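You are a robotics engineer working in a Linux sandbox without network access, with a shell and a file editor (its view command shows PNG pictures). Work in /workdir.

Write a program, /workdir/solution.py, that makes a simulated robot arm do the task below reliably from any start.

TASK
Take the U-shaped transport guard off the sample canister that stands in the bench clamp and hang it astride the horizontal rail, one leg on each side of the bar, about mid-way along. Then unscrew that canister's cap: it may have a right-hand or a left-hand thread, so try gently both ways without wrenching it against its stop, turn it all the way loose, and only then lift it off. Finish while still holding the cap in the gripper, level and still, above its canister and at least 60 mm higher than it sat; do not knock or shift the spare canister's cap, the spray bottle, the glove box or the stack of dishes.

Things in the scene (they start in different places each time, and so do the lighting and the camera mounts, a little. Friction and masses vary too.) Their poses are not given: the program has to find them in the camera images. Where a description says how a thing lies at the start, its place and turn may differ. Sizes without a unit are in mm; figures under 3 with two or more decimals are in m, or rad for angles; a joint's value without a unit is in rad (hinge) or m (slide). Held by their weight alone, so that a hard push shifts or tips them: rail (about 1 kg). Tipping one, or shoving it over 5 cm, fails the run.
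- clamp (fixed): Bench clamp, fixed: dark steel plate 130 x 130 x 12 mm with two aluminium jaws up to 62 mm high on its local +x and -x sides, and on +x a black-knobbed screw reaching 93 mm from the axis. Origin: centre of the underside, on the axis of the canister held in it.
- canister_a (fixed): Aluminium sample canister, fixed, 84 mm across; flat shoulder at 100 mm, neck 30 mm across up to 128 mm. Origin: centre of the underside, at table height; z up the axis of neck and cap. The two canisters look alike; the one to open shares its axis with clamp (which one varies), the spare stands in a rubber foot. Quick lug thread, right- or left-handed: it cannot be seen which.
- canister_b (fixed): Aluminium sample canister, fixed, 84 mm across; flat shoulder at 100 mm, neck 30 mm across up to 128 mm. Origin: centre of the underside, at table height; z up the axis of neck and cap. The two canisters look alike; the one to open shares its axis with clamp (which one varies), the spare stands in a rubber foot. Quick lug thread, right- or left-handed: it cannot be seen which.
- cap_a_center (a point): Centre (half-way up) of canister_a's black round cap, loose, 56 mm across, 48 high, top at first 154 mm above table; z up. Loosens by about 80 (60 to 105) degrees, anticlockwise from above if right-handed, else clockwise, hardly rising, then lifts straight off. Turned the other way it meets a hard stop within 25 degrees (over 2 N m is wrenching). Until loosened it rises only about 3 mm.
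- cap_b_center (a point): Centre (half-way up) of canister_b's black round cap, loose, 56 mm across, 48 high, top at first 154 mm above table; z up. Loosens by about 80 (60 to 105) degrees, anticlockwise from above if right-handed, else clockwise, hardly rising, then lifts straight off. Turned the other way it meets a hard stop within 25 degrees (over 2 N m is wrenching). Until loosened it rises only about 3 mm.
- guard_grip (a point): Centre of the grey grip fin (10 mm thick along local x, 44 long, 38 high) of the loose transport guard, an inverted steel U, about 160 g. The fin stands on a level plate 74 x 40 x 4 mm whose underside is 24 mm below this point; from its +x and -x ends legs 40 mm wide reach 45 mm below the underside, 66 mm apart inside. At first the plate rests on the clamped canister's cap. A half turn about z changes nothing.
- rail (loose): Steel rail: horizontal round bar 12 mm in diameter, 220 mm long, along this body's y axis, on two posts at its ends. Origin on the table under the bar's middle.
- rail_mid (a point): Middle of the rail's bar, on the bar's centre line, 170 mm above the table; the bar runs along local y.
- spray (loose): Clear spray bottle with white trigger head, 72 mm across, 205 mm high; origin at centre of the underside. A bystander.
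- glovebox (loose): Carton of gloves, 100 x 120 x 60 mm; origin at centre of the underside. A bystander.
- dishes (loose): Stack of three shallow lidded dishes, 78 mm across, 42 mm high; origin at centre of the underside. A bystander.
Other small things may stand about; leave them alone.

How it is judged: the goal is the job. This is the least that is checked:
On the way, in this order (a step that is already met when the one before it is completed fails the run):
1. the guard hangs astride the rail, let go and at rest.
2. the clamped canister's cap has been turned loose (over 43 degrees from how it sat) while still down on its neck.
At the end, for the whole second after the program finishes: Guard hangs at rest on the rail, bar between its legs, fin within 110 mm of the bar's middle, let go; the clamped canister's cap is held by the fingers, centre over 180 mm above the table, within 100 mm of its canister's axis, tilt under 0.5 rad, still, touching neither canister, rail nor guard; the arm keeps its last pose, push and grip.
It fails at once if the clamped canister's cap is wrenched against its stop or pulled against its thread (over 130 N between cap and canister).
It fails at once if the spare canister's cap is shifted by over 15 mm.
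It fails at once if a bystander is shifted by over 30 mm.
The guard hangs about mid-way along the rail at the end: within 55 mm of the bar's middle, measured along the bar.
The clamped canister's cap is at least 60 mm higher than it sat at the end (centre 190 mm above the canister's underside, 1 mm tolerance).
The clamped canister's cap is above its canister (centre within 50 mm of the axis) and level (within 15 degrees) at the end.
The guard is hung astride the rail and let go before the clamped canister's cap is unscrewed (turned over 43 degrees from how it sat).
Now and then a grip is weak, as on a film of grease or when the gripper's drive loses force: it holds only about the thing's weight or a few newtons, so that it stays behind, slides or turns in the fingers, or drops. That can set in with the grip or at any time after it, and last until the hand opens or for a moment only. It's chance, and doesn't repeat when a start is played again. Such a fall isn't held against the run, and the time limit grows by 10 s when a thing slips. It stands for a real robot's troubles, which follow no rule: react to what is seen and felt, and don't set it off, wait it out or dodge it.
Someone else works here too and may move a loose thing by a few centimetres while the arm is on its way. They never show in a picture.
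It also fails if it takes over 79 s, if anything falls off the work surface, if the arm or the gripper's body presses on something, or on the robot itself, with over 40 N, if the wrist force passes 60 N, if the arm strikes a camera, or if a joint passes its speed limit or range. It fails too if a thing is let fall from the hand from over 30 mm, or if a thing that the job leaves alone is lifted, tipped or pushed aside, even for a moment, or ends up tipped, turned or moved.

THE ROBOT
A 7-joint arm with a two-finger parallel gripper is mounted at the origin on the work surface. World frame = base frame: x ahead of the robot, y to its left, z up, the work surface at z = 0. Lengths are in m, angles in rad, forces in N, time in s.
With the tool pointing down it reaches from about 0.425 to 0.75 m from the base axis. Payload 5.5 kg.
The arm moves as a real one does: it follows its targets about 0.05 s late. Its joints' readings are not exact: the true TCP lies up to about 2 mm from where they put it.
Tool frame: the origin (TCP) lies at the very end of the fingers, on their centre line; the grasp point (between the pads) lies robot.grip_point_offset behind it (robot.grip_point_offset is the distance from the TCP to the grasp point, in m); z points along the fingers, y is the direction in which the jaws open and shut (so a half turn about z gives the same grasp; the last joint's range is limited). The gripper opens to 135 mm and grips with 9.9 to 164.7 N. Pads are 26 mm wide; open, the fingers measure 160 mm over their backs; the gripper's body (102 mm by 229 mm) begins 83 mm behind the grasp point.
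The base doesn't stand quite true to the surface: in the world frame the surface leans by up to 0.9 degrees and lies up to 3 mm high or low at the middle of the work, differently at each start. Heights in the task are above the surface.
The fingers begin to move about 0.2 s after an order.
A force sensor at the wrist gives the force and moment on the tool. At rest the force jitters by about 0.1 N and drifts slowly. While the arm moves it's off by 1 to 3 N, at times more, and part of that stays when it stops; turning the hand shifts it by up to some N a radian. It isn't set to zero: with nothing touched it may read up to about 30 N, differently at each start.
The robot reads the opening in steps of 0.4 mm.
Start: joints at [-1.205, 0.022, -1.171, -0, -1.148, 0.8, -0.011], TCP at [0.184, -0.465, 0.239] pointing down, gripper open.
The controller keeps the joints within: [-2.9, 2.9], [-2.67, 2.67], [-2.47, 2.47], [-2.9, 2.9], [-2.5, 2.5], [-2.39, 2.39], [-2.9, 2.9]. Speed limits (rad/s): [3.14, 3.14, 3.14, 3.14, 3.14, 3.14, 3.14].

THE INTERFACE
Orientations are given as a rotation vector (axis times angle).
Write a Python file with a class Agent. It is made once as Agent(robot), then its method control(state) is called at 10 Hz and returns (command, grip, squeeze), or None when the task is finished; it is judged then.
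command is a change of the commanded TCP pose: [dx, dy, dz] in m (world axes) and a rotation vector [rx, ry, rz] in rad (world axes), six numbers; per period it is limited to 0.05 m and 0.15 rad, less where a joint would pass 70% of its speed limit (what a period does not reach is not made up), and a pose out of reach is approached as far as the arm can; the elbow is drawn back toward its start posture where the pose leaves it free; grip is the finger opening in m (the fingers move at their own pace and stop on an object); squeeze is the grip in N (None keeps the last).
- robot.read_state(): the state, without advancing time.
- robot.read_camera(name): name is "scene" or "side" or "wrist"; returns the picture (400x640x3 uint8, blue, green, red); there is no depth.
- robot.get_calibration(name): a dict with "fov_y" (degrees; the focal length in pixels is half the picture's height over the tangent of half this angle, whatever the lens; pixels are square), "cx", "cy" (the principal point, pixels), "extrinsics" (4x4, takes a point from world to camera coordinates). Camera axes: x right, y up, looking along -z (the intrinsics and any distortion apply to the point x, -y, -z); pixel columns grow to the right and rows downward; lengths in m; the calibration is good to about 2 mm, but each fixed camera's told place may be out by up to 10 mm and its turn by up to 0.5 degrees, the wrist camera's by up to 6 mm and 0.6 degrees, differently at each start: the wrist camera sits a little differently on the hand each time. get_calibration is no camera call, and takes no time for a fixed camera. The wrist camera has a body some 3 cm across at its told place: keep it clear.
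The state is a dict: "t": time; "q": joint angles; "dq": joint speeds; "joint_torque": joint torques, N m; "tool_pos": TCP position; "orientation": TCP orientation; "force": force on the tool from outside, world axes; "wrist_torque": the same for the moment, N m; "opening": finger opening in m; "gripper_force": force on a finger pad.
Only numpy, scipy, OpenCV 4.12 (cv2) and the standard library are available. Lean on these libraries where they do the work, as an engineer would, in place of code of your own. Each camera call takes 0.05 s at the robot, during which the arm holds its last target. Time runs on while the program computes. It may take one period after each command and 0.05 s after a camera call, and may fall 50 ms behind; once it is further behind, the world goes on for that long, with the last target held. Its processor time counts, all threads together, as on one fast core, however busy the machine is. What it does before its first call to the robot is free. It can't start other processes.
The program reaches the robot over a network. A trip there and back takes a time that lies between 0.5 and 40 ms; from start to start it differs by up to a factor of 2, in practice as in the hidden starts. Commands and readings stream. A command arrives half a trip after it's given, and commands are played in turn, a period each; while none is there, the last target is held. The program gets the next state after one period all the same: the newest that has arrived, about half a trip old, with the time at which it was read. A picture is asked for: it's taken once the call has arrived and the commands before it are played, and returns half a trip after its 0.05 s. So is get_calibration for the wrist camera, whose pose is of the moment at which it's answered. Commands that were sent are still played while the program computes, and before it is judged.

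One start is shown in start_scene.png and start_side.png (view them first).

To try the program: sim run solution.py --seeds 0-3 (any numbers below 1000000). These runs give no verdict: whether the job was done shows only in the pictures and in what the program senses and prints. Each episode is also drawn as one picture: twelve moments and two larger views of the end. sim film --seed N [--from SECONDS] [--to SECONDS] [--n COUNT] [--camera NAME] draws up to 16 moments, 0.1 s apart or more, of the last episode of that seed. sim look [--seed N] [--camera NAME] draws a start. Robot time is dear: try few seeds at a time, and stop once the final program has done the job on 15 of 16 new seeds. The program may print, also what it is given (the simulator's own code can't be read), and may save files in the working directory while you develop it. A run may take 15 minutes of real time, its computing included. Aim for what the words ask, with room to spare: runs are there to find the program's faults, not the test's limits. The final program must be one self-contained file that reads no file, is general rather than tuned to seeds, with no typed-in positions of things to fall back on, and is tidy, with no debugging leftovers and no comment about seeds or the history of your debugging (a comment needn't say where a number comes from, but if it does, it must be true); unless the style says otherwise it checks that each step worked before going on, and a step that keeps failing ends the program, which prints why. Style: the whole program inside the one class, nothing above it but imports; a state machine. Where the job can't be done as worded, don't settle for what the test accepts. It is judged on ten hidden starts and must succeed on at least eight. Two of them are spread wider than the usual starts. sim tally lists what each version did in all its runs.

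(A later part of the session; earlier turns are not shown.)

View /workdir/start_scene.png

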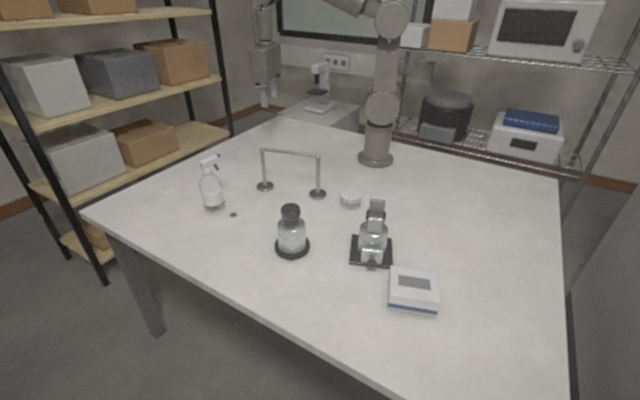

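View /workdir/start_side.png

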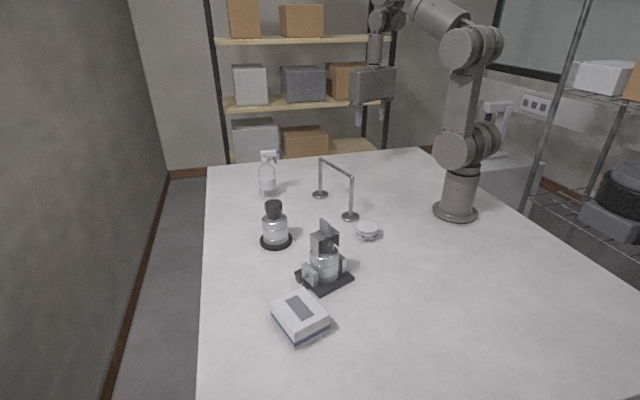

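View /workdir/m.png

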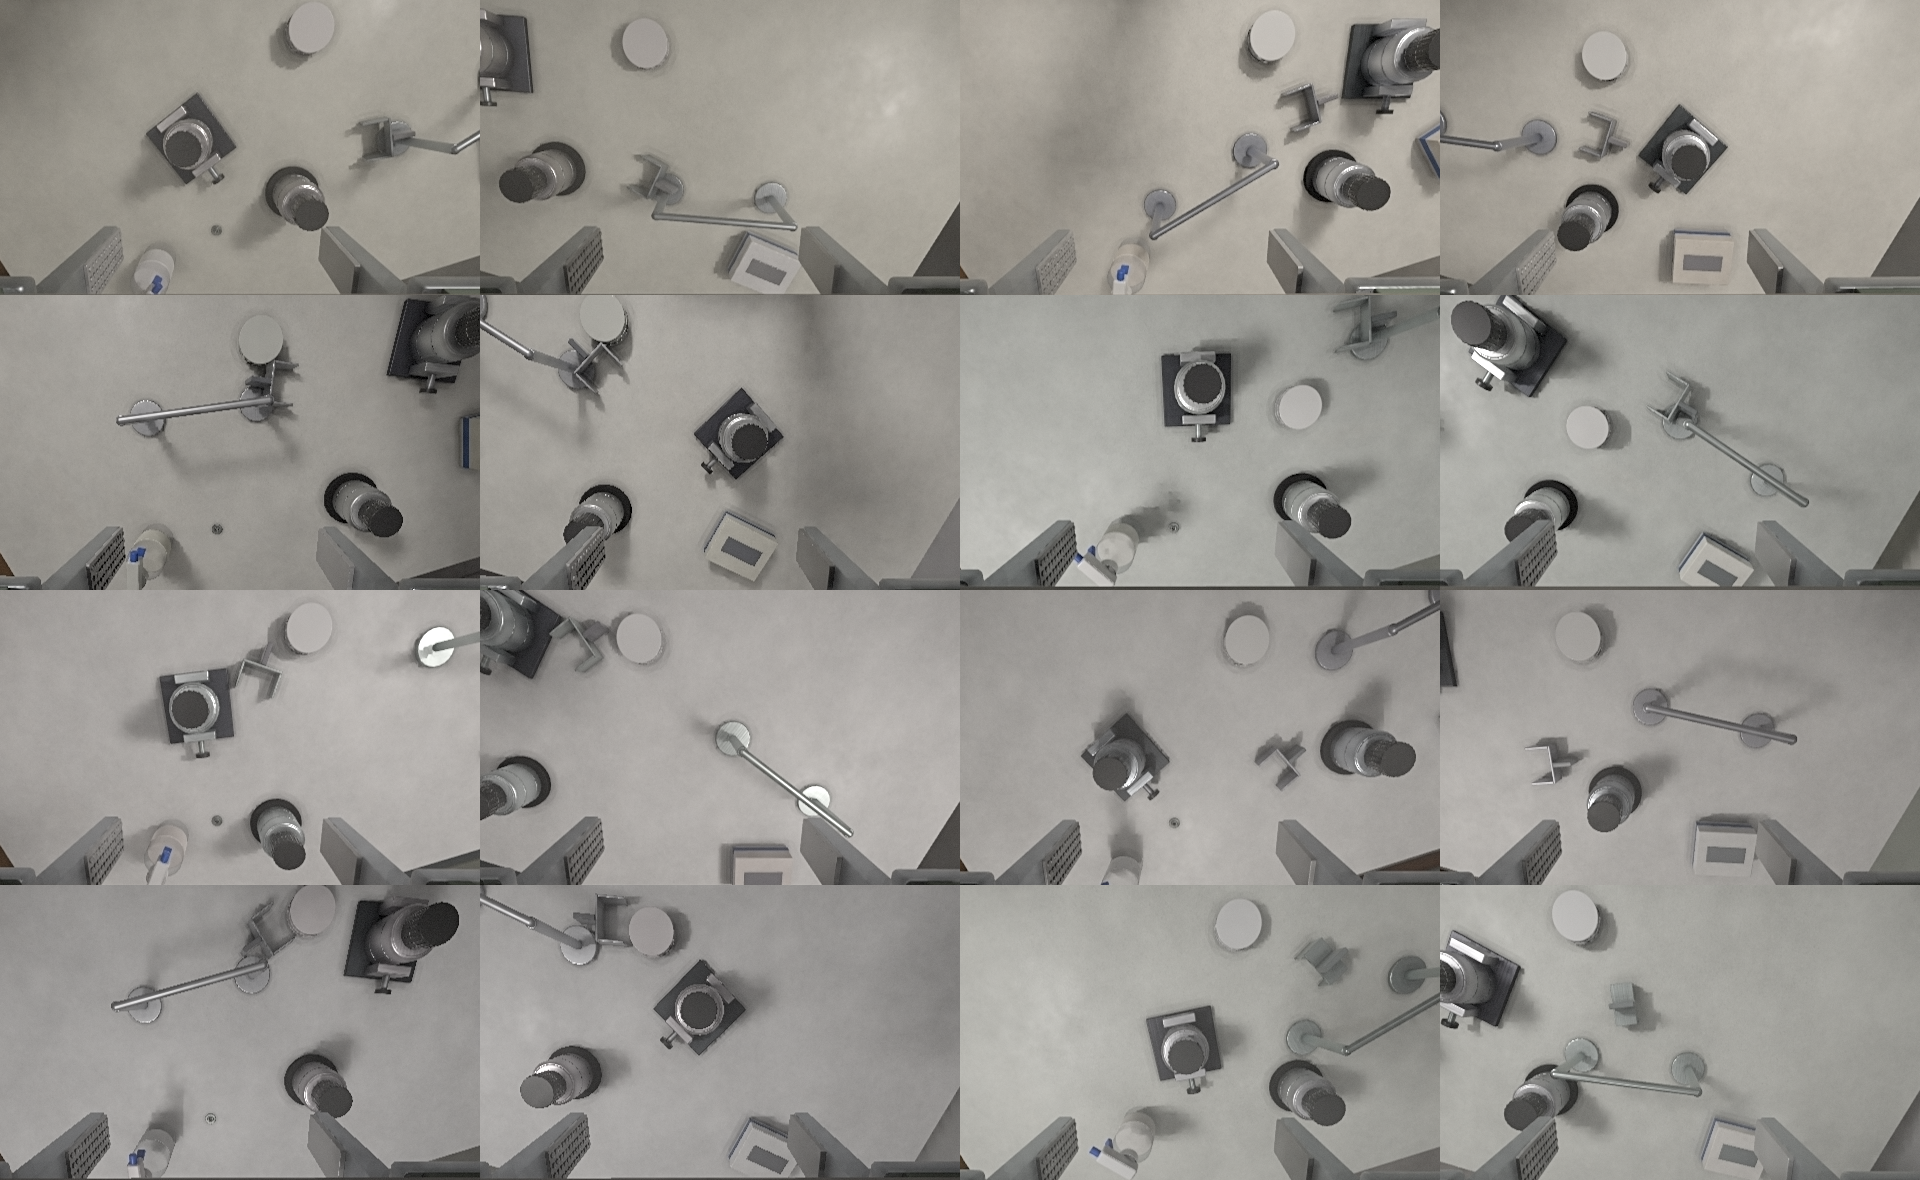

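```bash
cd /workdir; cat > solution.py <<'E'
from collections import Counter
from types import SimpleNamespace

import cv2
import numpy as np
from scipy.optimize import least_squares
from scipy.spatial.transform import Rotation


class Agent:
    """Hangs the transport guard on the rail, then unscrews and lifts the clamped canister's cap.

    A state machine: every state is a generator that yields one command per period and returns
    the name of the next state. Things are found by fitting their edges to wrist camera pictures.

    A "pose" is a 4x4 matrix, an "at" is [x, y, z, yaw] of an upright thing, and a "posture" is
    [x, y, z, yaw, pitch, roll] of the hand, with pitch and roll zero when it points down.
    """

    TRIES = 6                         # entries into one state before the program gives up
    TRAVEL = 0.28                     # TCP height at which a carried guard clears everything
    FIN_ON_CAP = 0.178                # heights above the table
    FIN_ON_RAIL = 0.200
    CAP_CENTRE = 0.130
    CAP_LIFT = 0.080
    TURNING_SQUEEZE = 20.0            # light, so that the pads slip before the cap is wrenched
    STOP_TORQUE = 0.3
    SEEN = 0.27                       # edge score above which a thing counts as found
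    SPREAD = (0.01, 0.01, 0.005, 0.1)  # expected error of a roughly known "at"
    CELL = 0.003                      # grid of the plan views
    CORNERS = ((-1, -1), (-1, 1), (1, -1), (1, 1))
    # Outline of the open fingers in the tool frame, mm, measured in wrist camera pictures.
    FINGER_EDGES = (((13.3, 72.5, 0), (13.3, 79, 0)), ((14.3, -72.5, 0), (14.3, -79.5, 0)),
                    ((13, 80.2, -2), (13, 82.8, -60)), ((13, -81.2, -2), (13, -83.7, -60)),
                    ((-10, 67.4, -1.5), (10, 67.5, -1.5)), ((-9, -68.4, -1.5), (10, -68.1, -1.5)),
                    ((-12, 68, -4), (-12, 68.1, -27)), ((-11.5, -69.4, -4), (-11.5, -69.3, -27)))

    def __init__(self, robot):
        self.robot = robot
        self.fingers = self.solid(lines=self.FINGER_EDGES, step=1.5)
        self.guard = self.solid([((0, 0, -0.5), (10, 44, 39)), ((0, 0, -22), (74, 40, 4)),
                                 ((35, 0, -46.5), (4, 40, 45)), ((-35, 0, -46.5), (4, 40, 45))], step=3)
        self.cap = self.solid(rods=[((0, 0, 0), 2, 56, 48)], step=2)
        self.cap_shadow = self.solid(rods=[((0, 0, 0), 2, 56, 48)], step=2, contrast=0.15, dark=True)
        self.clamp = self.solid([((0, 0, 6), (130, 130, 12))], contrast=0.15, dark=True)
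        self.canister = self.solid(rods=[((0, 0, 50), 2, 84, 96), ((0, 0, 130), 2, 55, 47)], contrast=None)
        self.rail = self.solid(rods=[((0, 0, 170), 1, 12, 220)]
                               + [((0, y, 89), 2, 12, 162) for y in (-110, 110)]
                               + [((0, y, 4), 2, 70, 8) for y in (-110, 110)], step=5)
        self.grip, self.squeeze = 0.135, 30.0
        self.way = 1                  # sense in which the cap is being turned, +1 anticlockwise
        self.swept = 0.0              # hand turn in that sense so far
        self.loose = False
        self.trouble = "none"
        self.visits = Counter()
        self.machine = self.run()

    def control(self, state):
        self.state = state
        return next(self.machine, None)

    def run(self):
        name = "survey"
        while name not in ("done", "failed"):
            self.visits[name] += 1
            if self.visits[name] > self.TRIES:
                name = self.setback("failed", f"{name} keeps failing ({self.trouble})")
            else:
                name = yield from getattr(self, name)()
        if name == "done":
            print(f"{self.state['t']:.1f} s: done; the guard hangs on the rail and the cap is held up")

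    def setback(self, next_state, why):
        self.trouble = why
        print(f"{self.state['t']:.1f} s: {why} -> {next_state}")
        return next_state

    # ---------------------------------------------------------------- states: the guard

    def survey(self):
        """Calibrate the camera on the fingers and find the clamp and the rail from high up."""
        if self.visits["survey"] == 1:
            self.posture = self.posture_of(self.hand())
            self.set_camera(self.robot.get_calibration("wrist"))
        first = self.look()
        self.overview = yield from self.look_around()
        fingers = self.sight_fingers([first] + self.overview)
        self.clamp_at, clamp = self.fit(self.overview, self.clamp_scene, self.spot_clamp(self.overview),
                                        self.SPREAD, (6, 4, 2), calibrate=True)
        self.rail_at, rail = self.spot_rail(self.overview)
        self.note(fingers, clamp, rail, self.clamp_at, self.rail_at)
        if min(fingers, clamp, rail) < 0.25:
            return self.setback("survey", "the fingers, the clamp or the rail cannot be made out")
        return "find_guard"

    def find_guard(self):
        """Measure the guard on the cap from two sides; the turn between them refines the calibration."""
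        x, y, z, _ = self.clamp_at
        self.grip = 0.06
        yield from self.move([x, y, z + 0.26, self.home_yaw(self.clamp_at)])
        views = [self.look()]
        score, at = self.spot_guard_on_cap(views)
        yield from self.move([*at[:2], at[2] + 0.05, self.nearest_yaw(at, at[3] + np.pi / 2)])
        views.append(self.look())
        score, at = self.spot_guard_on_cap(views)
        if score < self.SEEN:
            return self.setback("seek_guard", "the guard is not on the cap")
        values, quality = self.fit(self.overview[:2 * (self.visits["find_guard"] == 1)] + views,
                                   lambda p: self.clamp_scene(p) + [(self.guard, self.upright(p[4:]))],
                                   np.r_[self.clamp_at, at], self.SPREAD * 2, (3, 2, 2), calibrate=True)
        self.note(score, quality, values, self.mount_error)
        self.clamp_at, self.guard_pose = values[:4], self.upright(values[4:])
        self.rail_at, _ = self.fit(self.overview, self.rail_scene, self.rail_at, self.SPREAD)
        grasps = [self.grasp(0, 0, flip) for flip in (1, -1)]
        self.held = min(grasps, key=lambda g: abs(self.taking(self.guard_pose, g)[3] - self.posture[3]))
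        self.on_cap, self.must_shift = True, False
        return "grip_guard"

    def grip_guard(self):
        """Come down round the guard, see that it is still there, grip it and lift it."""
        again = "find_guard" if self.on_cap else "seek_guard"
        goal = self.taking(self.guard_pose, self.held)
        arrived = True
        if not self.on_cap:
            yield from self.move([*goal[:2], self.TRAVEL, *goal[3:]])
            arrived = yield from self.move(self.raised(goal, 0.04), 0.2, self.pushed(10))
        arrived = arrived and (yield from self.move(goal, 0.08 if self.on_cap else 0.04, self.pushed(8)))
        score, pose = self.search([self.look()], self.guard, [self.guard_pose], self.lattice(0.02, 0.001))
        drift = np.linalg.norm((pose - self.guard_pose)[:3, 3])
        self.note(arrived, score, drift)
        if not arrived:
            why = "the fingers met something on the way to the guard"
        elif self.on_cap and (score < self.SEEN or drift > 0.004):
            why = "the guard has been moved"
        else:
            yield from self.close(30)
            if abs(self.state["opening"] - self.held.width) > 0.003 or self.weak():
                why = "the grip on the guard is not sound"
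            elif (yield from self.move([*goal[:2], self.TRAVEL, *goal[3:]], 0.15 if self.on_cap else 0.25,
                                       self.emptied)):
                return "shift_guard" if self.must_shift else "carry_guard"
            else:
                why = "the guard stayed behind"
        yield from self.let_go(self.held.opening)
        yield from self.rise()
        return self.setback(again, why)

    def carry_guard(self):
        if (yield from self.move(self.hanging(0.078), 0.35, self.emptied)):
            return "hang_guard"
        return self.setback("seek_guard", "the guard fell on the way")

    def hang_guard(self):
        """Lower the guard in stages, looking each time, until it touches the bar with its middle."""
        touching = False
        for _ in range(10):
            if self.emptied():
                yield from self.let_go(0.06)
                return self.setback("check_guard", "the guard slipped out over the rail")
            view = self.look()
            pose = self.guard_in_hand(view)
            if not self.track_rail(view, [(self.guard, pose)]):
                yield from self.rise()
                self.rail_at, _ = self.spot_rail((yield from self.look_around()))
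                return self.setback("carry_guard", "the rail is not where it was")
            across, along, height = self.apply(np.linalg.inv(self.upright(self.rail_at)), pose[:3, 3])
            gap = height - self.FIN_ON_RAIL
            self.note(touching, np.array([across, along, gap]))
            if touching and abs(across) < 0.002 and abs(along) < 0.02:
                return "release_guard"
            if touching:
                yield from self.move(self.raised(self.posture, 0.015), 0.1)
                touching = False
            elif gap > 0.068:
                yield from self.move(self.hanging(0.058), 0.1, self.pushed(8))
            elif abs(across) > 0.004 or abs(along) > 0.01:
                yield from self.move(self.hanging(gap), 0.1, self.pushed(8))
            else:
                felt = self.pushed(6)
                yield from self.move(self.hanging(0.008), 0.1, felt)
                touching = felt() or (yield from self.feel_down(0.026))
        yield from self.rise()
        return self.setback("carry_guard", "the guard could not be centred on the bar")

    def release_guard(self):
        """Open slowly, so that the guard settles on the bar without rocking."""
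        for self.grip in self.state["opening"] + np.r_[np.arange(1, 9) * 0.001, 0.012, 0.02]:
            yield self.command(self.posture)
        yield from self.let_go(0.06)
        return "check_guard"

    def check_guard(self):
        yield from self.move([*self.posture[:2], self.rail_at[2] + 0.26, *self.posture[3:]], 0.2)
        view = self.look()
        self.track_rail(view)
        bar = self.upright(self.rail_at)
        poses = [bar @ self.frame([0, 0, 0.17], [0, tilt, 0]) @ self.frame([0, 0, 0.03])
                 for tilt in np.radians(np.arange(-80, 81, 5))]
        x, y = np.meshgrid(np.arange(-0.028, 0.029, 0.002), np.arange(-0.05, 0.051, 0.0015))
        score, pose = self.search([view], self.guard, poses, np.c_[x.ravel(), y.ravel()] @ bar[:3, :2].T,
                                  [(self.rail, bar)])
        self.note(score, (np.linalg.inv(bar) @ pose)[:3, 3], np.degrees(np.arccos(min(1, pose[2, 2]))))
        if score < self.SEEN + 0.05:
            return self.setback("seek_guard", "the guard does not hang mid-way on the rail")
        return "find_cap"

    def seek_guard(self):
        """Find a fallen guard where the overview has changed, and choose how to take it."""
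        yield from self.rise()
        views = yield from self.look_around()
        self.rail_at, _ = self.spot_rail(views)
        others = [(self.rail, self.upright(self.rail_at)), (self.canister, self.upright(self.clamp_at))]
        found = [self.spot_fallen_guard(views, place, 0.03, others) for place in self.changes(views)]
        score, pose = max(found, key=lambda item: item[0])
        self.note([f[0] for f in found], pose[:3, 3])
        self.obstacles = self.map_obstacles(views)
        self.bareness = views
        near = []
        for side in (-1, 1):
            yaw = self.home_yaw(pose[:3, 3])
            aside = -0.04 * np.array([np.cos(yaw), np.sin(yaw)]) + 0.05 * side * np.array([-np.sin(yaw), np.cos(yaw)])
            yield from self.move([*pose[:2, 3] + aside, 0.24, yaw])
            near.append(self.look())
        score, pose = self.spot_fallen_guard(near, self.apply(pose, [0, 0, -0.025]), 0.015, others)
        values, quality = self.fit(near + views, lambda p: [(self.guard, self.nudged(pose, p))] + others,
                                   np.zeros(6), [0.004] * 3 + [0.1] * 3, (3, 2, 2, 2), only=1)
        self.guard_pose = self.nudged(pose, values)
        self.note(score, quality, values, self.guard_pose)
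        if score < self.SEEN:
            return self.setback("find_guard", "the guard is not on the table")
        options = [g for g in self.grasps() if self.feasible(self.guard_pose, g)]
        if not options:
            return self.setback("failed", "the fallen guard lies where the hand cannot take it safely")
        self.held = min(options, key=lambda g: (not g.hangable, self.lean(self.guard_pose, g) + 0.01 * g.flip))
        self.grip, self.on_cap, self.must_shift = self.held.opening, False, not self.held.hangable
        self.note(len(options), self.held)
        return "grip_guard"

    def shift_guard(self):
        """Lay a hemmed-in guard on bare table, turned so that it can be taken by its fin."""
        pose = self.free_place()
        if pose is None:
            return self.setback("failed", "there is no free place to lay the guard down")
        goal = self.taking(pose, self.held)
        if not (yield from self.move([*goal[:2], self.TRAVEL, *goal[3:]], 0.35, self.emptied)):
            return self.setback("seek_guard", "the guard fell on the way")
        yield from self.move(self.raised(goal, 0.016), 0.25, self.pushed(10))
        yield from self.feel_down(0.026)
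        yield from self.let_go(self.held.opening)
        yield from self.move(self.raised(self.posture, 0.08), 0.2)
        view = self.look()
        _, pose = self.search([view], self.guard, [self.nudged(pose, [0, 0, 0, 0, 0, turn])
                                                   for turn in np.radians(np.arange(-12, 13, 3))],
                              self.lattice(0.015, 0.0015))
        self.guard_pose = pose
        options = [g for g in self.grasps() if g.hangable and self.feasible(pose, g)]
        if not options:
            return self.setback("seek_guard", "the guard did not come to lie as planned")
        self.held = min(options, key=lambda g: self.lean(pose, g) + 0.01 * g.flip)
        yield from self.rise()
        self.grip, self.must_shift = self.held.opening, False
        return "grip_guard"

    # ---------------------------------------------------------------- states: the cap

    def find_cap(self):
        x, y, z, _ = self.clamp_at
        yaw = self.home_yaw(self.clamp_at)
        self.grip = 0.09
        yield from self.move([x - 0.05 * np.cos(yaw), y - 0.05 * np.sin(yaw), z + 0.26, yaw])
        views = [self.look()]
        yield from self.move([x, y, z + 0.195, yaw])
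        views.append(self.look())
        heights = np.arange(0, 0.025, 0.003) if self.loose else [0]
        score, pose = self.search(views, self.cap_shadow, [self.frame([x, y, z + self.CAP_CENTRE])],
                                  self.lattice(0.006, 0.001, heights))
        self.cap_centre, quality = self.fit(views, lambda p: [(self.cap_shadow, self.frame(p))], pose[:3, 3],
                                            [0.004, 0.004, 0.001], (3, 2, 2))
        self.note(score, quality, self.cap_centre - self.clamp_at[:3])
        if score < self.SEEN:
            return self.setback("find_cap", "the cap is not on its canister")
        return "grip_cap"

    def grip_cap(self):
        home = self.home_yaw(self.cap_centre)
        yaw = home + self.way * min(self.way * (self.posture[3] - home), 0.2)
        goal = [*self.cap_centre[:2], self.cap_centre[2] - 0.008, self.posture[3] if self.loose else yaw]
        if not (yield from self.move(goal, 0.1, self.pushed(12))):
            yield from self.rise()
            return self.setback("find_cap", "the fingers met something on the way to the cap")
        self.seat = self.posture[:3]
        self.rest_force, self.rest_torque = self.state["force"], self.state["wrist_torque"][2]
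        yield from self.close(self.TURNING_SQUEEZE)
        if abs(self.state["opening"] - 0.056) > 0.004:
            return (yield from self.cap_lost("the fingers missed the cap"))
        return "lift_cap" if self.loose else "turn_cap"

    def turn_cap(self):
        """Turn to a stop and ease off it. A stop after a short turn is the tight one: go the other way."""
        while self.way * (self.rest_torque - self.state["wrist_torque"][2]) < self.STOP_TORQUE:
            if self.weak() or self.way * (self.posture[3] - self.home_yaw(self.cap_centre)) > 2.7:
                yield from self.let_go(0.09)
                return self.setback("grip_cap", "the cap slips in the fingers")
            step = 0.055 if 0.5 < self.swept < 1.85 else 0.022
            self.swept += step
            # The sensor's zero creeps as the hand turns; a stop rises far faster than this follows.
            self.rest_torque += np.clip(self.state["wrist_torque"][2] - self.rest_torque, -0.7 * step, 0.7 * step)
            yield self.comply(turn=self.way * step)
        self.note("stop", self.way, np.degrees(self.swept))
        for _ in range(4):
            yield self.comply(turn=-self.way * 0.035)
        if self.swept > 1.0:
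            return "lift_cap"
        self.way, self.swept = -self.way, 0.1
        return "turn_cap"

    def lift_cap(self):
        """Draw the cap gently off its neck; the thread holding it down means the other way loosens."""
        depth = self.cap_depth()
        start, unloaded = self.state["tool_pos"][2], min(self.rest_force[2], self.state["force"][2])
        while self.posture[2] < start + 0.026:
            if self.weak():
                return self.setback("reseat_cap", "the grip on the cap has gone weak")
            if unloaded - self.state["force"][2] > 9:
                yield from self.let_go(0.09, self.raised(self.posture, start - self.posture[2]))
                if self.loose:
                    self.loose = False
                else:
                    self.way, self.swept = -self.way, 0.1
                return self.setback("grip_cap", "the thread still holds the cap")
            yield self.comply(rise=0.0008 if self.state["tool_pos"][2] < start + 0.004 else 0.003)
        self.squeeze = 40.0
        if self.cap_depth() - depth > 0.007:
            return self.setback("reseat_cap", "the cap stays behind")
        self.loose = True
        top = self.clamp_at[2] + self.CAP_CENTRE - 0.008 + self.CAP_LIFT
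        yield from self.move([*self.seat[:2], top, *self.posture[3:]], 0.12, self.weak)
        slid = self.cap_depth() - depth
        self.note(depth, slid, self.state["tool_pos"])
        if self.state["opening"] < 0.045:
            return (yield from self.cap_lost("the cap slipped out"))
        if self.weak() or slid > 0.005:
            return self.setback("reseat_cap", "the cap is sliding in the fingers")
        return "done"

    def reseat_cap(self):
        """Put a slipping cap back down on its neck, to take a fresh grip."""
        if self.state["opening"] > 0.045:
            felt = self.pushed(6)
            if self.posture[2] > self.seat[2] + 0.04:
                yield from self.move([*self.seat[:2], self.seat[2] + 0.035, *self.posture[3:]], 0.15, felt)
            while self.posture[2] > self.seat[2] and not felt():
                yield self.comply(rise=-0.002)
        if self.state["opening"] < 0.045 or self.posture[2] > self.seat[2] + 0.004:
            return (yield from self.cap_lost("the cap is not down on its neck"))
        yield from self.let_go(0.09)
        return "grip_cap"

    def cap_lost(self, why):
        yield from self.let_go(0.09)
        yield from self.rise()
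        return self.setback("find_cap", why)

    # ---------------------------------------------------------------- moving and feeling

    def command(self, posture):
        step = np.r_[posture[:3] - self.posture[:3],
                     (self.rotation(posture) * self.rotation(self.posture).inv()).as_rotvec()]
        self.posture = posture
        return step, float(self.grip), self.squeeze

    def wait(self, periods):
        for _ in range(periods):
            yield self.command(self.posture)

    def move(self, goal, speed=0.42, alarm=lambda: False):
        """Move smoothly round the base to a posture. Returns False if the alarm cut the move short."""
        goal = np.r_[goal, np.zeros(6 - len(goal))]
        for _ in range(2):
            a, b = (np.r_[np.arctan2(p[1], p[0]), np.hypot(p[0], p[1]), p[2:]] for p in (self.posture, goal))
            d = b - a
            length = np.linalg.norm([d[0] * max(a[1], b[1]), d[1], d[2]])
            angle = max(np.linalg.norm(d[3:] * [1, 1.4, 1.4]), abs(d[3] - d[0]))
            n = int(max(15 * length / speed, 11 * angle, 12 * length ** 0.5)) + 1
            for u in np.minimum(np.arange(1, n + 3) / n, 1):
                p = a + d * u * u * (3 - 2 * u)
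                yield self.command(np.r_[p[1] * np.cos(p[0]), p[1] * np.sin(p[0]), p[2:]])
                if alarm():
                    return False
            reached = self.posture_of(self.hand())
            if np.all(np.abs(reached - goal) < [0.006] * 3 + [0.025] * 3):
                break
            self.note("resync", reached - goal)
            yield from self.wait(2)
            self.posture = self.posture_of(self.hand())
        return True

    def rise(self):
        if self.posture[2] < self.TRAVEL - 0.03:
            yield from self.move([*self.posture[:2], self.TRAVEL, *self.posture[3:]], 0.25)

    def feel_down(self, depth):
        """Creep down until something is touched; returns whether it was."""
        felt = self.pushed(3.5)
        for _ in range(round(depth / 0.001)):
            yield self.command(self.raised(self.posture, -0.001))
            if felt():
                return True
        return False

    def comply(self, turn=0.0, rise=None):
        """Turn or raise the hand on the cap, giving way a little to the forces from the neck."""
        load = self.state["force"] - self.rest_force
        give = self.posture[:3] + 4e-5 * (load - np.clip(load, -4, 4))
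        room = np.array([0.003, 0.003, 0.001])
        x, y, z = np.clip(give, self.seat - room, self.seat + room)
        return self.command(np.r_[x, y, z if rise is None else self.posture[2] + rise, self.posture[3] + turn, 0, 0])

    def close(self, squeeze):
        self.grip, self.squeeze = 0.0, squeeze
        yield from self.wait(3)
        for _ in range(12):
            before = self.state["opening"]
            yield from self.wait(1)
            if abs(self.state["opening"] - before) < 0.0005:
                break

    def let_go(self, opening, posture=None):
        self.grip = opening
        yield self.command(self.posture if posture is None else posture)
        for _ in range(15):
            yield from self.wait(1)
            if self.state["opening"] > opening - 0.015:
                break

    def pushed(self, limit):
        rest = self.state["force"]
        return lambda: np.linalg.norm(self.state["force"] - rest) > limit

    def emptied(self):
        return self.state["opening"] < self.held.width - 0.0025

    def weak(self):
        return self.state["gripper_force"] < 10

    # ---------------------------------------------------------------- choosing grasps

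    def grasp(self, leg, degrees, flip):
        """A grasp on the guard's fin (leg 0) or on a leg (-1, 1), slanted from the fin's top about the jaw axis."""
        s, c = np.sin(np.radians(degrees)), np.cos(np.radians(degrees))
        hand = np.eye(4)
        hand[:3, 1], hand[:3, 2] = (flip, 0, 0), (0, -s, -c)
        hand[:3, 0] = np.cross(hand[:3, 1], hand[:3, 2])
        hand[:3, 3] = (0.035 * leg, 0, -0.05) if leg else (0, -0.009 * s * abs(s), -0.013 + 0.012 * abs(s))
        return SimpleNamespace(hand=hand, flip=flip, width=0.004 if leg else 0.010, opening=0.03 if leg else 0.045,
                               hangable=not leg and abs(degrees) <= 50)

    def grasps(self):
        slants = [(0, a) for a in (0, 20, 40, 50, 65, 80, 90)]
        slants += [(leg, a) for leg in (-1, 1) for a in (65, 90, 110, 125, 140)]
        return [self.grasp(leg, side * a, flip) for leg, a in slants for side in (-1, 1) for flip in (-1, 1)]

    def taking(self, guard_pose, grasp):
        return self.posture_of(guard_pose @ grasp.hand)

    @staticmethod
    def lean(guard_pose, grasp):
        return np.arccos(np.clip(-(guard_pose @ grasp.hand)[2, 2], -1, 1))

    def reachable(self, hand):
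        posture = self.posture_of(hand)
        wrist = np.linalg.norm(self.apply(hand, [0, 0, -0.36])[:2])
        return -hand[2, 2] > np.cos(1.0) and 0.39 < wrist < 0.8 and abs(posture[3] - self.home_yaw(posture)) < 2.35

    def feasible(self, guard_pose, grasp):
        """Whether the hand can come straight down into a grasp without touching anything else."""
        hand = guard_pose @ grasp.hand
        if not self.reachable(hand):
            return False
        parts = (((0, 0, -0.047), (0.013, grasp.opening / 2 + 0.016, 0.047)),      # fingers
                 ((0, 0, -0.165), (0.051, 0.115, 0.071)),                          # body
                 ((0, 0, -0.33), (0.055, 0.055, 0.1)),                             # wrist
                 (self.mount[:3, 3], (0.025, 0.025, 0.025)))                       # camera
        for height in np.arange(0, 0.2, 0.03):
            points = self.apply(np.linalg.inv(hand), self.obstacles - [0, 0, height])
            if any(np.linalg.norm(np.maximum(np.abs(points - c) - half, 0), axis=1).min() < 0.008 for c, half in parts):
                return False
        return True

    def hanging(self, gap):
        """The posture that holds the guard upright over the middle of the bar, a gap above hanging."""
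        x, y, z, yaw = self.rail_at
        hands = [self.upright([x, y, z + self.FIN_ON_RAIL + gap, yaw + turn]) @ self.held.hand for turn in (0, np.pi)]
        return self.posture_of(min(hands, key=lambda hand: (not self.reachable(hand),
                                                            abs(self.posture_of(hand)[3] - self.posture[3]))))

    def free_place(self):
        """The nearest pose on bare table in which the held guard can be laid flat and retaken."""
        grid, fields = self.plan_gradient(self.bareness, 0.0)
        clutter = cv2.dilate(cv2.blur(np.abs(fields).max(0), (3, 3)), np.ones((47, 47)))
        places = []
        for bearing in np.arange(-1.0, 1.01, 0.1):
            for radius in (0.48, 0.53, 0.58):
                xy = radius * np.array([np.cos(bearing), np.sin(bearing)])
                col, row = np.rint((xy - grid[0, 0, :2]) / self.CELL).astype(int)
                if clutter[row, col] < 0.55:
                    for turn in np.arange(8) * np.pi / 4:
                        pose = self.lying(xy, bearing + turn, np.sign(self.guard_pose[2, 1]))
                        travel = self.taking(pose, self.held) - self.posture
                        places.append((max(3 * np.linalg.norm(travel[:2]), abs(travel[3])), pose))
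        finals = [g for g in self.grasps() if g.hangable]
        for _, pose in sorted(places, key=lambda item: item[0]):
            if self.feasible(pose, self.held) and sum(self.feasible(pose, g) for g in finals) >= 2:
                return pose
        return None

    def table_height(self, xy):
        span = (self.rail_at - self.clamp_at)[:3]
        return self.clamp_at[2] + span[2] * (xy[:2] - self.clamp_at[:2]) @ span[:2] / (span[:2] @ span[:2])

    def lying(self, xy, yaw, side):
        """The guard on the table with its middle at xy: on its legs (side 0) or on either U-shaped side."""
        height = self.table_height(xy) + (0.021 if side else 0.044)
        return self.upright([*xy[:2], height, yaw]) @ self.frame([0, 0, 0], [side * np.pi / 2, 0, 0]) @ self.frame([0, 0, 0.025])

    def map_obstacles(self, views):
        """Points filling everything that the hand must keep off when it goes down to the table."""
        def pile(xy, radius, top):
            x, y, z = np.meshgrid(*2 * [np.linspace(-radius, radius, 9)], np.linspace(0, top, int(top / 0.02) + 2))
            return np.c_[x.ravel() + xy[0], y.ravel() + xy[1], z.ravel()][np.hypot(x, y).ravel() < 1.04 * radius]

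        rail = self.upright(self.rail_at)
        spare = self.spot_round(views, [(0.028, 0.154), (0.053, 0.01)], [self.clamp_at])
        ends = self.apply(rail, [[0, -0.11, 0], [0, 0.11, 0]])
        dishes = self.spot_round(views, [(0.039, 0.042)], [self.clamp_at, spare, *ends])
        bar = np.linspace(*ends, 45) + [0, 0, 0.17]
        parts = [pile(self.clamp_at, 0.09, 0.012), pile(self.clamp_at, 0.07, 0.062), pile(self.clamp_at, 0.042, 0.1),
                 pile(self.clamp_at, 0.028, 0.154), pile(spare, 0.055, 0.012), pile(spare, 0.044, 0.1),
                 pile(spare, 0.032, 0.154), pile(dishes, 0.041, 0.042), bar + [0, 0, 0.006], bar - [0, 0, 0.006]]
        parts += [pile(end, 0.007, 0.176) for end in ends]
        parts += [pile(xy, 0.09, top) for xy, top in self.spot_blue(views)]
        self.note("obst", spare, dishes, self.spot_blue(views))
        return np.vstack(parts)

    # ---------------------------------------------------------------- finding things

    def look_around(self):
        self.grip = 0.135
        views = []
        for bearing in (-0.35, 0.35):
            yield from self.move([0.56 * np.cos(bearing), 0.56 * np.sin(bearing), 0.43, bearing + np.pi])
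            views.append(self.look())
        return views

    def clamp_scene(self, at):
        return [(self.clamp, self.upright(at)), (self.canister, self.upright(at))]

    def rail_scene(self, at):
        return [(self.rail, self.upright(at))]

    def sight_fingers(self, views):
        """Correct the camera's mount so that the open fingers appear where they are."""
        self.own_view = self.digest(np.median([view.picture for view in views], axis=0).astype(np.uint8), np.eye(4))
        self.set_mount(np.zeros(6))
        score, pose = self.search([self.own_view], self.fingers, [np.eye(4)],
                                  self.lattice(0.011, 0.0005, np.linspace(-0.008, 0.008, 9)))
        self.set_mount(np.r_[-pose[:3, 3] @ self.told_mount[:3, :3] / 0.004, 0, 0, 0])
        self.fit([], lambda p: [], [], [], (2, 2), calibrate=True)
        return score

    def spot_clamp(self, views):
        """The best dark square on the table, by its corners: the jaws hide the middle of its sides."""
        grid, fields = self.plan_gradient(views, 0.012, contrast=3.0)
        side = 0.065 + 1j * self.spaced(0.065, self.CELL)
        side = side[np.abs(side.imag) > 0.03]
        found = []
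        for yaw in np.radians(np.arange(0, 90, 5)):
            normals = np.repeat(np.exp(1j * yaw) * 1j ** np.arange(4), len(side))
            _, score, _, (col, row) = cv2.minMaxLoc(self.correlate(fields.mean(0), normals * np.tile(side, 4), normals))
            found.append((score, *grid[row, col, :2], 0, yaw))
        return max(found)[1:]

    def spot_rail(self, views):
        """The best bar at the rail's height with a round foot under each end; returns it and its quality."""
        grid, fields = self.plan_gradient(views, 0.170)
        bar = (fields ** 2).mean(0)
        feet = self.ring_score(views, 0.035, 0.008)
        along = 1j * self.spaced(0.11, self.CELL)
        found = []
        for yaw in np.radians(np.arange(-90, 90, 3)):
            turn = np.exp(1j * yaw)
            score = self.correlate(bar, np.r_[along - 0.006, along + 0.006] * turn, turn ** 2)
            for end in np.array([-0.11j, 0.11j]) * turn / self.CELL:
                score += 0.5 * np.roll(feet, (round(end.imag), round(end.real)), (0, 1))
            _, best, _, (col, row) = cv2.minMaxLoc(score)
            found.append((best, *grid[row, col, :2], 0, yaw))
        return self.fit(views, self.rail_scene, max(found)[1:], self.SPREAD)

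    def track_rail(self, view, others=()):
        """Follow the rail if it has been moved; returns whether it is in sight."""
        poses = [self.upright(self.rail_at + [0, 0, 0, turn]) for turn in np.radians(np.arange(-15, 16, 3))]
        score, pose = self.search([view], self.rail, poses, self.lattice(0.06, 0.002), others)
        self.note("rail", score)
        if score < self.SEEN + 0.1:
            return False
        self.rail_at, _ = self.fit([view], lambda p: self.rail_scene(p) + list(others), self.at_of(pose),
                                   [0.01, 0.01, 0.001, 0.1], (3, 2, 2), only=1)
        return True

    def spot_guard_on_cap(self, views):
        self.clamp_at, _ = self.fit(self.overview + views, self.clamp_scene, self.clamp_at, self.SPREAD,
                                    calibrate=True)
        x, y, z, _ = self.clamp_at
        poses = [self.upright([x, y, z + self.FIN_ON_CAP, yaw]) for yaw in np.radians(np.arange(-90, 90, 3))]
        score, pose = self.search(views, self.guard, poses, self.lattice(0.024, 0.0015))
        return score, self.at_of(pose)

    def spot_fallen_guard(self, views, xy, reach, others):
        poses = [self.lying(xy, yaw, 0) for yaw in np.radians(np.arange(0, 180, 6))]
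        poses += [self.lying(xy, yaw, 1) for yaw in np.radians(np.arange(0, 360, 6))]
        return self.search(views, self.guard, poses, self.lattice(reach, reach / 10, (0, 0.005)), others)

    def guard_in_hand(self, view):
        """The held guard's pose. If it has clearly slid or turned in the fingers, the grasp is updated."""
        expected = view.hand @ np.linalg.inv(self.held.hand)
        poses = [view.hand @ self.frame([0, 0, 0], [0, turn, 0]) @ np.linalg.inv(self.held.hand)
                 for turn in np.radians(np.arange(-30, 31, 5))]
        x, z = np.meshgrid(np.arange(-0.016, 0.017, 0.001), np.arange(-0.008, 0.031, 0.002))
        shifts = np.c_[x.ravel(), z.ravel()] @ view.hand[:3, [0, 2]].T
        score, pose = self.search([view], self.guard, poses, shifts)
        unmoved, _ = self.search([view], self.guard, [expected], shifts[np.abs(shifts).max(1) < 0.0045])
        self.note("inhand", score, unmoved)
        if score < max(self.SEEN, unmoved + 0.12):
            return expected
        self.held.hand = np.linalg.inv(pose) @ view.hand
        return pose

    def cap_depth(self):
        """How far the held cap's centre lies along the fingers from the TCP."""
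        view = self.look()
        shifts = np.outer(np.arange(-0.032, 0.03, 0.001), view.hand[:3, 2])
        score, pose = self.search([view], self.cap, [view.hand], shifts)
        self.note("depth", score, (pose - view.hand)[:3, 3] @ view.hand[:3, 2])
        return (pose - view.hand)[:3, 3] @ view.hand[:3, 2]

    def changes(self, views):
        """The three places near table height where new overview pictures differ most from the first."""
        grid, _ = self.plan_gradient(views, 0.025)
        differences = []
        for old, new in zip(self.overview, views):
            (a, seen), (b, _) = self.plan(old, grid), self.plan(new, grid)
            change = b - a - np.median((b - a)[seen > 0])
            differences.append(np.where(seen, np.minimum(np.abs(change), 0.2), np.inf))
        both = np.min(differences, axis=0)
        both = cv2.GaussianBlur(np.where(np.isinf(both), 0, both), (0, 0), 0.02 / self.CELL)
        places = []
        for _ in range(3):
            col, row = cv2.minMaxLoc(both)[3]
            places.append(grid[row, col])
            cv2.circle(both, (col, row), round(0.045 / self.CELL), 0, -1)
        return places

    def ring_score(self, views, radius, height):
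        ring = np.exp(1j * self.spaced(np.pi, 0.05))
        field = (self.plan_gradient(views, height)[1] ** 2).mean(0)
        return cv2.dilate(self.correlate(field, radius * ring, ring ** 2), np.ones((3, 3)))

    def spot_round(self, views, rings, taken):
        """The axis of a thing with circular edges, given as (radius, height), away from places taken."""
        grid, _ = self.plan_gradient(views[:1], 0.0)
        score = sum(self.ring_score(views, *ring) for ring in rings)
        for xy in taken:
            score[np.linalg.norm(grid[..., :2] - xy[:2], axis=2) < 0.06] = 0
        col, row = cv2.minMaxLoc(score)[3]
        return grid[row, col, :2]

    def spot_blue(self, views):
        """The spray's head and the glove box's stripe, as (xy, top): where all views see blue at that height."""
        found = []
        for height, top in ((0.19, 0.205), (0.02, 0.06)):
            grid, _ = self.plan_gradient(views[:1], height)
            votes = 1.0
            for view in views:
                blue = np.float32(view.picture[..., 0] > 1.25 * view.picture[..., 2] + 12)
                uv = np.float32(self.project(view.hand @ self.mount, grid))
                seen = cv2.remap(view.clear, uv, None, cv2.INTER_NEAREST)
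                near = cv2.GaussianBlur(cv2.remap(blue, uv, None, cv2.INTER_LINEAR), (0, 0), 5)
                votes = votes * np.where(seen, near, 0.01)
            _, best, _, (col, row) = cv2.minMaxLoc(votes)
            if best > 2e-4:
                found.append((grid[row, col, :2], top))
        return found

    def plan(self, view, grid):
        uv = np.float32(self.project(view.hand @ self.mount, grid))
        return cv2.remap(np.log(view.grey), uv, None, cv2.INTER_LINEAR), cv2.remap(view.clear, uv, None, cv2.INTER_NEAREST)

    def plan_gradient(self, views, height, contrast=0.3):
        """A level grid over the work area and each view's saturated gradient on it, as complex numbers."""
        x, y = np.meshgrid(np.arange(0.2, 0.9, self.CELL), np.arange(-0.62, 0.62, self.CELL))
        grid = np.dstack([x, y, np.full_like(x, height)])
        fields = []
        for view in views:
            plan, seen = self.plan(view, grid)
            g = cv2.Sobel(plan, -1, 1, 0) + 1j * cv2.Sobel(plan, -1, 0, 1)
            fields.append(g * seen / np.sqrt(np.abs(g) ** 2 + contrast ** 2))
        return grid, np.array(fields)

    def correlate(self, field, points, normals):
        size = int(np.abs(points).max() / self.CELL) + 2
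        kernel = np.zeros((2 * size + 1,) * 2, np.complex64)
        cells = np.rint(np.array([points.imag, points.real]) / self.CELL).astype(int) + size
        np.add.at(kernel, tuple(cells), normals / len(points))
        return sum(cv2.filter2D(np.float32(part(field)), -1, np.float32(part(kernel)), borderType=cv2.BORDER_CONSTANT)
                   for part in (np.real, np.imag))

    # ---------------------------------------------------------------- matching models to pictures

    def search(self, views, solid, poses, shifts, others=()):
        """The score and pose, among all poses moved by all shifts, whose edges best match the pictures."""
        found = []
        for pose in poses:
            score, count = np.zeros(len(shifts)), 0
            for view in views:
                points, uv, along = self.trace(view, solid, pose, others)
                camera, world = view.hand @ self.mount, self.apply(pose, points)
                rate = np.array([self.project(camera, world + 1e-3 * e) - uv for e in np.eye(3)]) * 1e3
                u, v = np.rint(uv + np.tensordot(shifts, rate, 1)).astype(int).transpose(2, 0, 1)
                score -= (view.grain[np.clip(v, 0, 399), np.clip(u, 0, 639)] @ (along @ [1, -1j]) ** 2).real
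                count += len(points)
            count = max(count, 40)
            found.append((score.max() / count ** 0.5, score.max() / count, self.frame(shifts[score.argmax()]) @ pose))
        return max(found, key=lambda item: item[0])[1:]

    def fit(self, views, place, guess, spread, reaches=(5, 3, 2, 2), calibrate=False, only=None):
        """Refine the values from which place() makes a list of (solid, pose); returns them and their quality.

        Edges are sought within each reach (pixels) in turn, for the first `only` solids; the rest just
        hide things. With calibrate the camera's mount is refined too, held in place by the fingers.
        """
        guess, spread, n = np.array(guess, float), np.array(spread, float), len(guess)
        x = np.r_[np.zeros(n), self.mount_error if calibrate else []]

        def scene(x):
            if calibrate:
                self.set_mount(x[n:])
            return place(guess + x[:n] * spread)

        def misses(x):
            poses = [pose for _, pose in scene(x)] + [np.eye(4)]
            return np.concatenate([((self.project(view.hand @ self.mount, self.apply(poses[i], points)) - uv)
                                    * normals).sum(1) for view, i, points, uv, normals, _ in edges])

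        for reach in reaches:
            things = scene(x)
            edges = [(view, i, *self.match(view, solid, pose, things[:i] + things[i + 1:], reach))
                     for view in views for i, (solid, pose) in enumerate(things[:only]) if solid.contrast]
            if calibrate:
                edges += 3 * [(self.own_view, -1, *self.match(self.own_view, self.fingers, np.eye(4), (), min(reach, 3)))]
            strength = np.concatenate([edge[-1] for edge in edges])
            for _ in range(2):
                weight = 0.5 * strength / np.sqrt(1 + (misses(x) / (0.3 * reach)) ** 2)
                x = least_squares(lambda x: np.r_[weight * misses(x), x], x, method="lm", ftol=1e-3,
                                  max_nfev=2 * len(x) + 4).x
        return guess + x[:n] * spread, (strength * np.exp(-misses(x) ** 2)).sum() / max(len(strength), 30)

    def match(self, view, solid, pose, others, reach):
        """For each visible edge point: the point, the picture's edge across from it, its normal and strength."""
        points, uv, along = self.trace(view, solid, pose, others)
        normals = along[:, ::-1] * [1, -1]
        if not len(points):
            return points, uv, normals, np.zeros(0)
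        offsets = np.arange(-reach - 1, reach + 1.01, 0.5)
        lines = uv[:, None] + offsets[:, None] * normals[:, None]
        profile = np.mean([cv2.remap(view.grey, np.float32(lines + k * along[:, None]), None, cv2.INTER_LINEAR,
                                     borderMode=cv2.BORDER_REPLICATE) for k in (-1.5, 0, 1.5)], axis=0)
        slope = (profile[:, 2:] - profile[:, :-2]) / profile.mean(1, keepdims=True)
        slope = np.maximum(slope, 0) if solid.dark else np.abs(slope)
        a, b, c = slope[:, :-2], slope[:, 1:-1], slope[:, 2:]
        strength = np.where((b > a) & (b >= c), b / (b + solid.contrast), 0)
        best = np.arange(len(points)), np.argmax(strength * np.exp(-(offsets[2:-2] / reach) ** 2), axis=1)
        vertex = np.clip((a - c)[best] / np.minimum((a - 2 * b + c)[best], -1e-6), -1, 1)
        return points, uv + (offsets[2:-2][best[1]] + 0.25 * vertex)[:, None] * normals, normals, strength[best]

    def trace(self, view, solid, pose, others=()):
        """A solid's visible edge points (in its own frame), their pixels and their directions in the picture."""
        camera = np.linalg.inv(pose) @ view.hand @ self.mount
        eye = camera[:3, 3]
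        points, tangents = self.outline(solid, eye)
        uv = self.project(camera, points)
        along = self.project(camera, points + 1e-3 * tangents) - uv
        length = np.linalg.norm(along, axis=1)
        u, v = np.rint(uv).astype(int).T
        keep = (view.clear[np.clip(v, 0, 399), np.clip(u, 0, 639)] > 0) & (length > 0.25 * np.median(length))
        for other, other_pose in others:
            into = np.linalg.inv(other_pose) @ pose
            keep &= ~self.hides(other, self.apply(into, eye), self.apply(into, points))
        keep = np.flatnonzero(keep)
        keep = keep[np.unique(u[keep] // 2 * 400 + v[keep] // 2, return_index=True)[1]]
        return points[keep], uv[keep], along[keep] / length[keep, None]

    def outline(self, solid, eye):
        """Edge points and tangents that a solid does not hide itself; for a dark one, its silhouette only."""
        points, tangents = [solid.points], [solid.tangents]
        for centre, axis, radius, half in solid.rods:
            e = np.eye(3)[axis]
            out = (eye - centre) * (1 - e)
            k = radius / (np.linalg.norm(out) + 1e-9)
            for side in (-1, 1) if k < 1 else ():
                graze = k * (k * out + side * np.sqrt(1 - k * k) * np.cross(e, out))
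                points.append(centre + graze + np.outer(self.spaced(half, solid.step), e))
                tangents.append(np.tile(e, (len(points[-1]), 1)))
        points, tangents = np.vstack(points), np.vstack(tangents)
        keep = ~self.hides(solid, eye, points)
        if solid.dark:
            across = np.cross(tangents, points - eye)
            across *= 1e-3 / (np.linalg.norm(across, axis=1, keepdims=True) + 1e-12)
            side = np.subtract(*[1.0 * self.hides(solid, eye, 2 * (points + k * across) - eye) for k in (-1, 1)])
            keep, tangents = keep & (side != 0), tangents * side[:, None]
        return points[keep], tangents[keep]

    @staticmethod
    def hides(solid, eye, points):
        """Whether the solid, shrunk by a skin, cuts the line of sight to each point."""
        ray, skin = points - eye + 1e-12, 2e-4
        hit = np.zeros(len(points), bool)
        for centre, half in solid.boxes:
            a, b = (centre - half + skin - eye) / ray, (centre + half - skin - eye) / ray
            hit |= np.maximum(np.minimum(a, b).max(1), 0) < np.minimum(np.maximum(a, b).min(1), 1)
        for centre, axis, radius, half in solid.rods:
            o, d = np.roll(eye - centre, -axis), np.roll(ray, -axis, axis=1)
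            a, b = (skin - half - o[0]) / d[:, 0], (half - skin - o[0]) / d[:, 0]
            dd = (d[:, 1:] ** 2).sum(1)
            mid = -d[:, 1:] @ o[1:] / dd
            span = np.sqrt(np.maximum(mid ** 2 - (o[1:] @ o[1:] - (radius - skin) ** 2) / dd, 0))
            hit |= (np.maximum(np.maximum(np.minimum(a, b), mid - span), 0)
                    < np.minimum(np.minimum(np.maximum(a, b), mid + span), 1))
        return hit

    def solid(self, boxes=(), rods=(), lines=(), step=4, contrast=0.04, dark=False):
        """A model made of boxes (centre, size), rods (centre, axis, diameter, length) and lines, all in mm."""
        solid = SimpleNamespace(step=step / 1e3, contrast=contrast, dark=dark,
                                boxes=[(np.array(c) / 1e3, np.array(size) / 2e3) for c, size in boxes],
                                rods=[(np.array(c) / 1e3, axis, d / 2e3, length / 2e3) for c, axis, d, length in rods])
        points, tangents = [], []
        for centre, half in solid.boxes:
            for axis in range(3):
                e, u, v = np.roll(np.eye(3), -axis, axis=0)
                for i, j in self.CORNERS:
                    edge = centre + (i * u + j * v) * half + np.outer(self.spaced(half[axis], solid.step), e)
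                    # Where boxes meet flush there is a seam but no edge: two or four quadrants are filled.
                    filled = sum(np.any([np.all(np.abs(edge + 1e-4 * (m * u + n * v) - c) < h, axis=1)
                                         for c, h in solid.boxes], axis=0) for m, n in self.CORNERS)
                    points.append(edge[filled % 2 == 1])
                    tangents.append(np.tile(e, (len(points[-1]), 1)))
        for centre, axis, radius, half in solid.rods:
            e, u, v = np.roll(np.eye(3), -axis, axis=0)
            angle = self.spaced(np.pi, solid.step / radius)[:, None]
            for end in (-half, half) if radius > 0.01 else ():
                points.append(centre + end * e + radius * (np.cos(angle) * u + np.sin(angle) * v))
                tangents.append(np.cos(angle) * v - np.sin(angle) * u)
        for a, b in np.array(lines) / 1e3:
            length = np.linalg.norm(b - a)
            points.append((a + b) / 2 + np.outer(self.spaced(length / 2, solid.step), (b - a) / length))
            tangents.append(np.tile((b - a) / length, (len(points[-1]), 1)))
        solid.points, solid.tangents = np.vstack(points), np.vstack(tangents)
        return solid

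    # ---------------------------------------------------------------- the wrist camera

    def set_camera(self, calibration):
        self.focal = 200 / np.tan(np.radians(calibration["fov_y"]) / 2)
        self.centre = np.array([calibration["cx"], calibration["cy"]])
        self.told_mount = np.linalg.inv(self.hand()) @ self.told_camera(calibration)
        self.set_mount(np.zeros(6))

    def set_mount(self, error):
        """Correct the told mount by a shift and a turn, in units of their likely size."""
        self.mount_error = np.array(error)
        self.mount = self.told_mount @ self.frame(0.004 * error[:3], 0.006 * error[3:])

    @staticmethod
    def told_camera(calibration):
        return np.linalg.inv(calibration["extrinsics"]) @ np.diag([1.0, -1.0, -1.0, 1.0])

    def look(self):
        picture = self.robot.read_camera("wrist")
        return self.make_view(picture, self.robot.get_calibration("wrist"), self.state["opening"])

    def make_view(self, picture, calibration, opening):
        """A picture with the hand's pose, and with the gripper's body and fingers masked out."""
        view = self.digest(picture, self.told_camera(calibration) @ np.linalg.inv(self.told_mount))
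        view.clear[:] = 0
        view.clear[3:283, 3:-3] = 1
        for side in (-1, 1):
            for ys, zs in (((-0.004, 0.017), (0.003, -0.1)), ((0, 0.08), (-0.085, -0.1))):
                corners = np.array([(x, side * (opening / 2 + y), z) for x in (-0.017, 0.017) for y in ys for z in zs])
                cv2.fillConvexPoly(view.clear, cv2.convexHull(np.int32(self.project(self.mount, corners))), 0)
        return view

    @staticmethod
    def digest(picture, hand):
        """The grain is the saturated gradient with its angle doubled, so that an edge's sign does not matter."""
        grey = cv2.GaussianBlur(np.float32(cv2.cvtColor(picture, cv2.COLOR_BGR2GRAY)), (0, 0), 0.7) + 25
        soft = np.log(cv2.GaussianBlur(grey, (0, 0), 0.7))
        g = cv2.Sobel(soft, -1, 1, 0) + 1j * cv2.Sobel(soft, -1, 0, 1)
        return SimpleNamespace(picture=picture, hand=hand, grey=grey, grain=g ** 2 / (np.abs(g) ** 2 + 0.2 ** 2),
                               clear=np.ones(grey.shape, np.uint8))

    def project(self, camera, points):
        p = (points - camera[:3, 3]) @ camera[:3, :3]
        return self.centre + self.focal * p[..., :2] / np.maximum(p[..., 2:], 1e-3)

    # ---------------------------------------------------------------- geometry

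    @staticmethod
    def frame(position, rotvec=(0, 0, 0)):
        pose = np.eye(4)
        pose[:3, :3], pose[:3, 3] = cv2.Rodrigues(np.array(rotvec, float))[0], position
        return pose

    @staticmethod
    def apply(pose, points):
        return points @ pose[:3, :3].T + pose[:3, 3]

    def hand(self):
        return self.frame(self.state["tool_pos"], self.state["orientation"])

    def upright(self, at):
        return self.frame(at[:3], (0, 0, at[3]))

    def nudged(self, pose, change):
        """A pose shifted and turned about its own origin, along world axes."""
        return self.frame(pose[:3, 3] + change[:3], change[3:]) @ self.frame(-pose[:3, 3]) @ pose

    @staticmethod
    def at_of(pose):
        return np.r_[pose[:3, 3], np.arctan2(pose[1, 0], pose[0, 0])]

    @staticmethod
    def rotation(posture):
        return Rotation.from_euler("ZYX", posture[3:] + [0, 0, np.pi])

    def posture_of(self, hand):
        (xx, _, _), (yx, _, _), (zx, zy, zz) = hand[:3, :3]
        home = self.home_yaw(hand[:3, 3])
        yaw = home + self.wrap(np.arctan2(yx, xx) - home, 2 * np.pi)
        return np.r_[hand[:3, 3], yaw, np.arctan2(-zx, np.hypot(xx, yx)), np.arctan2(-zy, -zz)]

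    @staticmethod
    def raised(posture, height):
        return posture + [0, 0, height, 0, 0, 0]

    @staticmethod
    def home_yaw(xy):
        """The hand's yaw over a place when the last joint is in the middle of its range."""
        return np.arctan2(xy[1], xy[0]) + np.pi

    def nearest_yaw(self, xy, yaw):
        """Of the yaws a half turn apart, the one nearest the middle of the last joint's range."""
        return self.home_yaw(xy) + self.wrap(yaw - self.home_yaw(xy), np.pi)

    @staticmethod
    def wrap(angle, period):
        return (angle + period / 2) % period - period / 2

    @staticmethod
    def spaced(half, step):
        n = max(1, round(2 * half / step))
        return ((np.arange(n) + 0.5) * 2 / n - 1) * half

    @staticmethod
    def lattice(reach, step, heights=(0,)):
        line = np.arange(-reach, reach + step / 2, step)
        return np.stack(np.meshgrid(line, line, heights), -1).reshape(-1, 3)
E
mv solution.py work.py
python3 - <<'E'
s=open('tail.py').read()
s=s.replace("self.log.append((state,self.pose.copy(),self.grip))","self.log.append((state,self.posture.copy(),self.grip))\n        if self.visits!=getattr(self,'_v',None):\n            print('%.1f'%state['t'],list(self.visits-getattr(self,'_v',Counter()))); self._v=self.visits.copy()")
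s=s.replace("print('%.1f'%self.state['t'],*a)","print('   %.1f'%self.state['t'],*a)")
open('tail.py','w').write(s)
s=open('dbg.py').read()
s=s.replace("p,_=v.outline(view,s,T,things[:i]+things[i+1:])","p=v.trace(view,s,T,things[:i]+things[i+1:])[0]")
s+='''
def ld(tag):
    from dev import Agent
    d=pickle.load(open('data/r%s.pkl'%tag,'rb')); v=Agent(None)
    v.state=d['log'][0][0]; v.set_camera(d['pics'][0][2])
    vars(v).update(d['keep']); V=[v.make_view(x[1],x[2],x[3]['opening']) for x in d['pics']]; v.overview=V[1:3]
    return v,d,V
'''
open('dbg.py','w').write(s)
E
cat work.py tail.py > dev.py
cat > t8.py <<'E'
from dbg import *
o=[]
for tag in '39818 26983 60549 34095 21411 50174 16348 45229'.split():
    v,d,V=ld(tag); views=V[-2:]; t=time.process_time()
    v.rail_at,_=v.spot_rail(views)
    others = [(v.rail, v.upright(v.rail_at)), (v.canister, v.upright(v.clamp_at))]
    pl=v.changes(views)
    found=[v.spot_fallen_guard(views,p,.03,others) for p in pl]
    s,pose=max(found,key=lambda i:i[0]); print(tag,np.array([f[0] for f in found]),np.array(pl)[:,:2].ravel(),v.apply(pose,[0,0,-.025]),time.process_time()-t)
    val,q=v.fit(views,lambda p:[(v.guard,v.nudged(pose,p))]+others,np.zeros(6),[.004]*3+[.1]*3,(3,2,2,2),only=1); pose=v.nudged(pose,val)
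    v.obstacles=v.map_obstacles(views); v.bareness=views; v.guard_pose=pose
    op=[g for g in v.grasps() if v.feasible(pose,g)]
    print('  options',[(g.hangable,g.width,round(np.degrees(v.lean(pose,g)))) for g in op])
    if op:
        v.held=min(op,key=lambda g:(not g.hangable,v.lean(pose,g))); v.posture=v.taking(pose,v.held); print(v.posture)
        if not v.held.hangable:
            P=v.free_place(); print('  place',None if P is None else v.taking(P,v.held))
    print('  time',time.process_time()-t)
    k=int(pose[1,3]>0); im=views[k].picture.copy()
    for u in v.project(views[k].hand@v.mount,v.obstacles[::3]): cv2.circle(im,tuple(np.int32(u).tolist()),0,(0,200,0))
    o.append(np.hstack([im[:320],draw(v,views[k],[(v.guard,pose)],pose[:3,3],size=40,zoom=4)]))
grid(o,2)
E
OMP_NUM_THREADS=1 python3 t8.py
```

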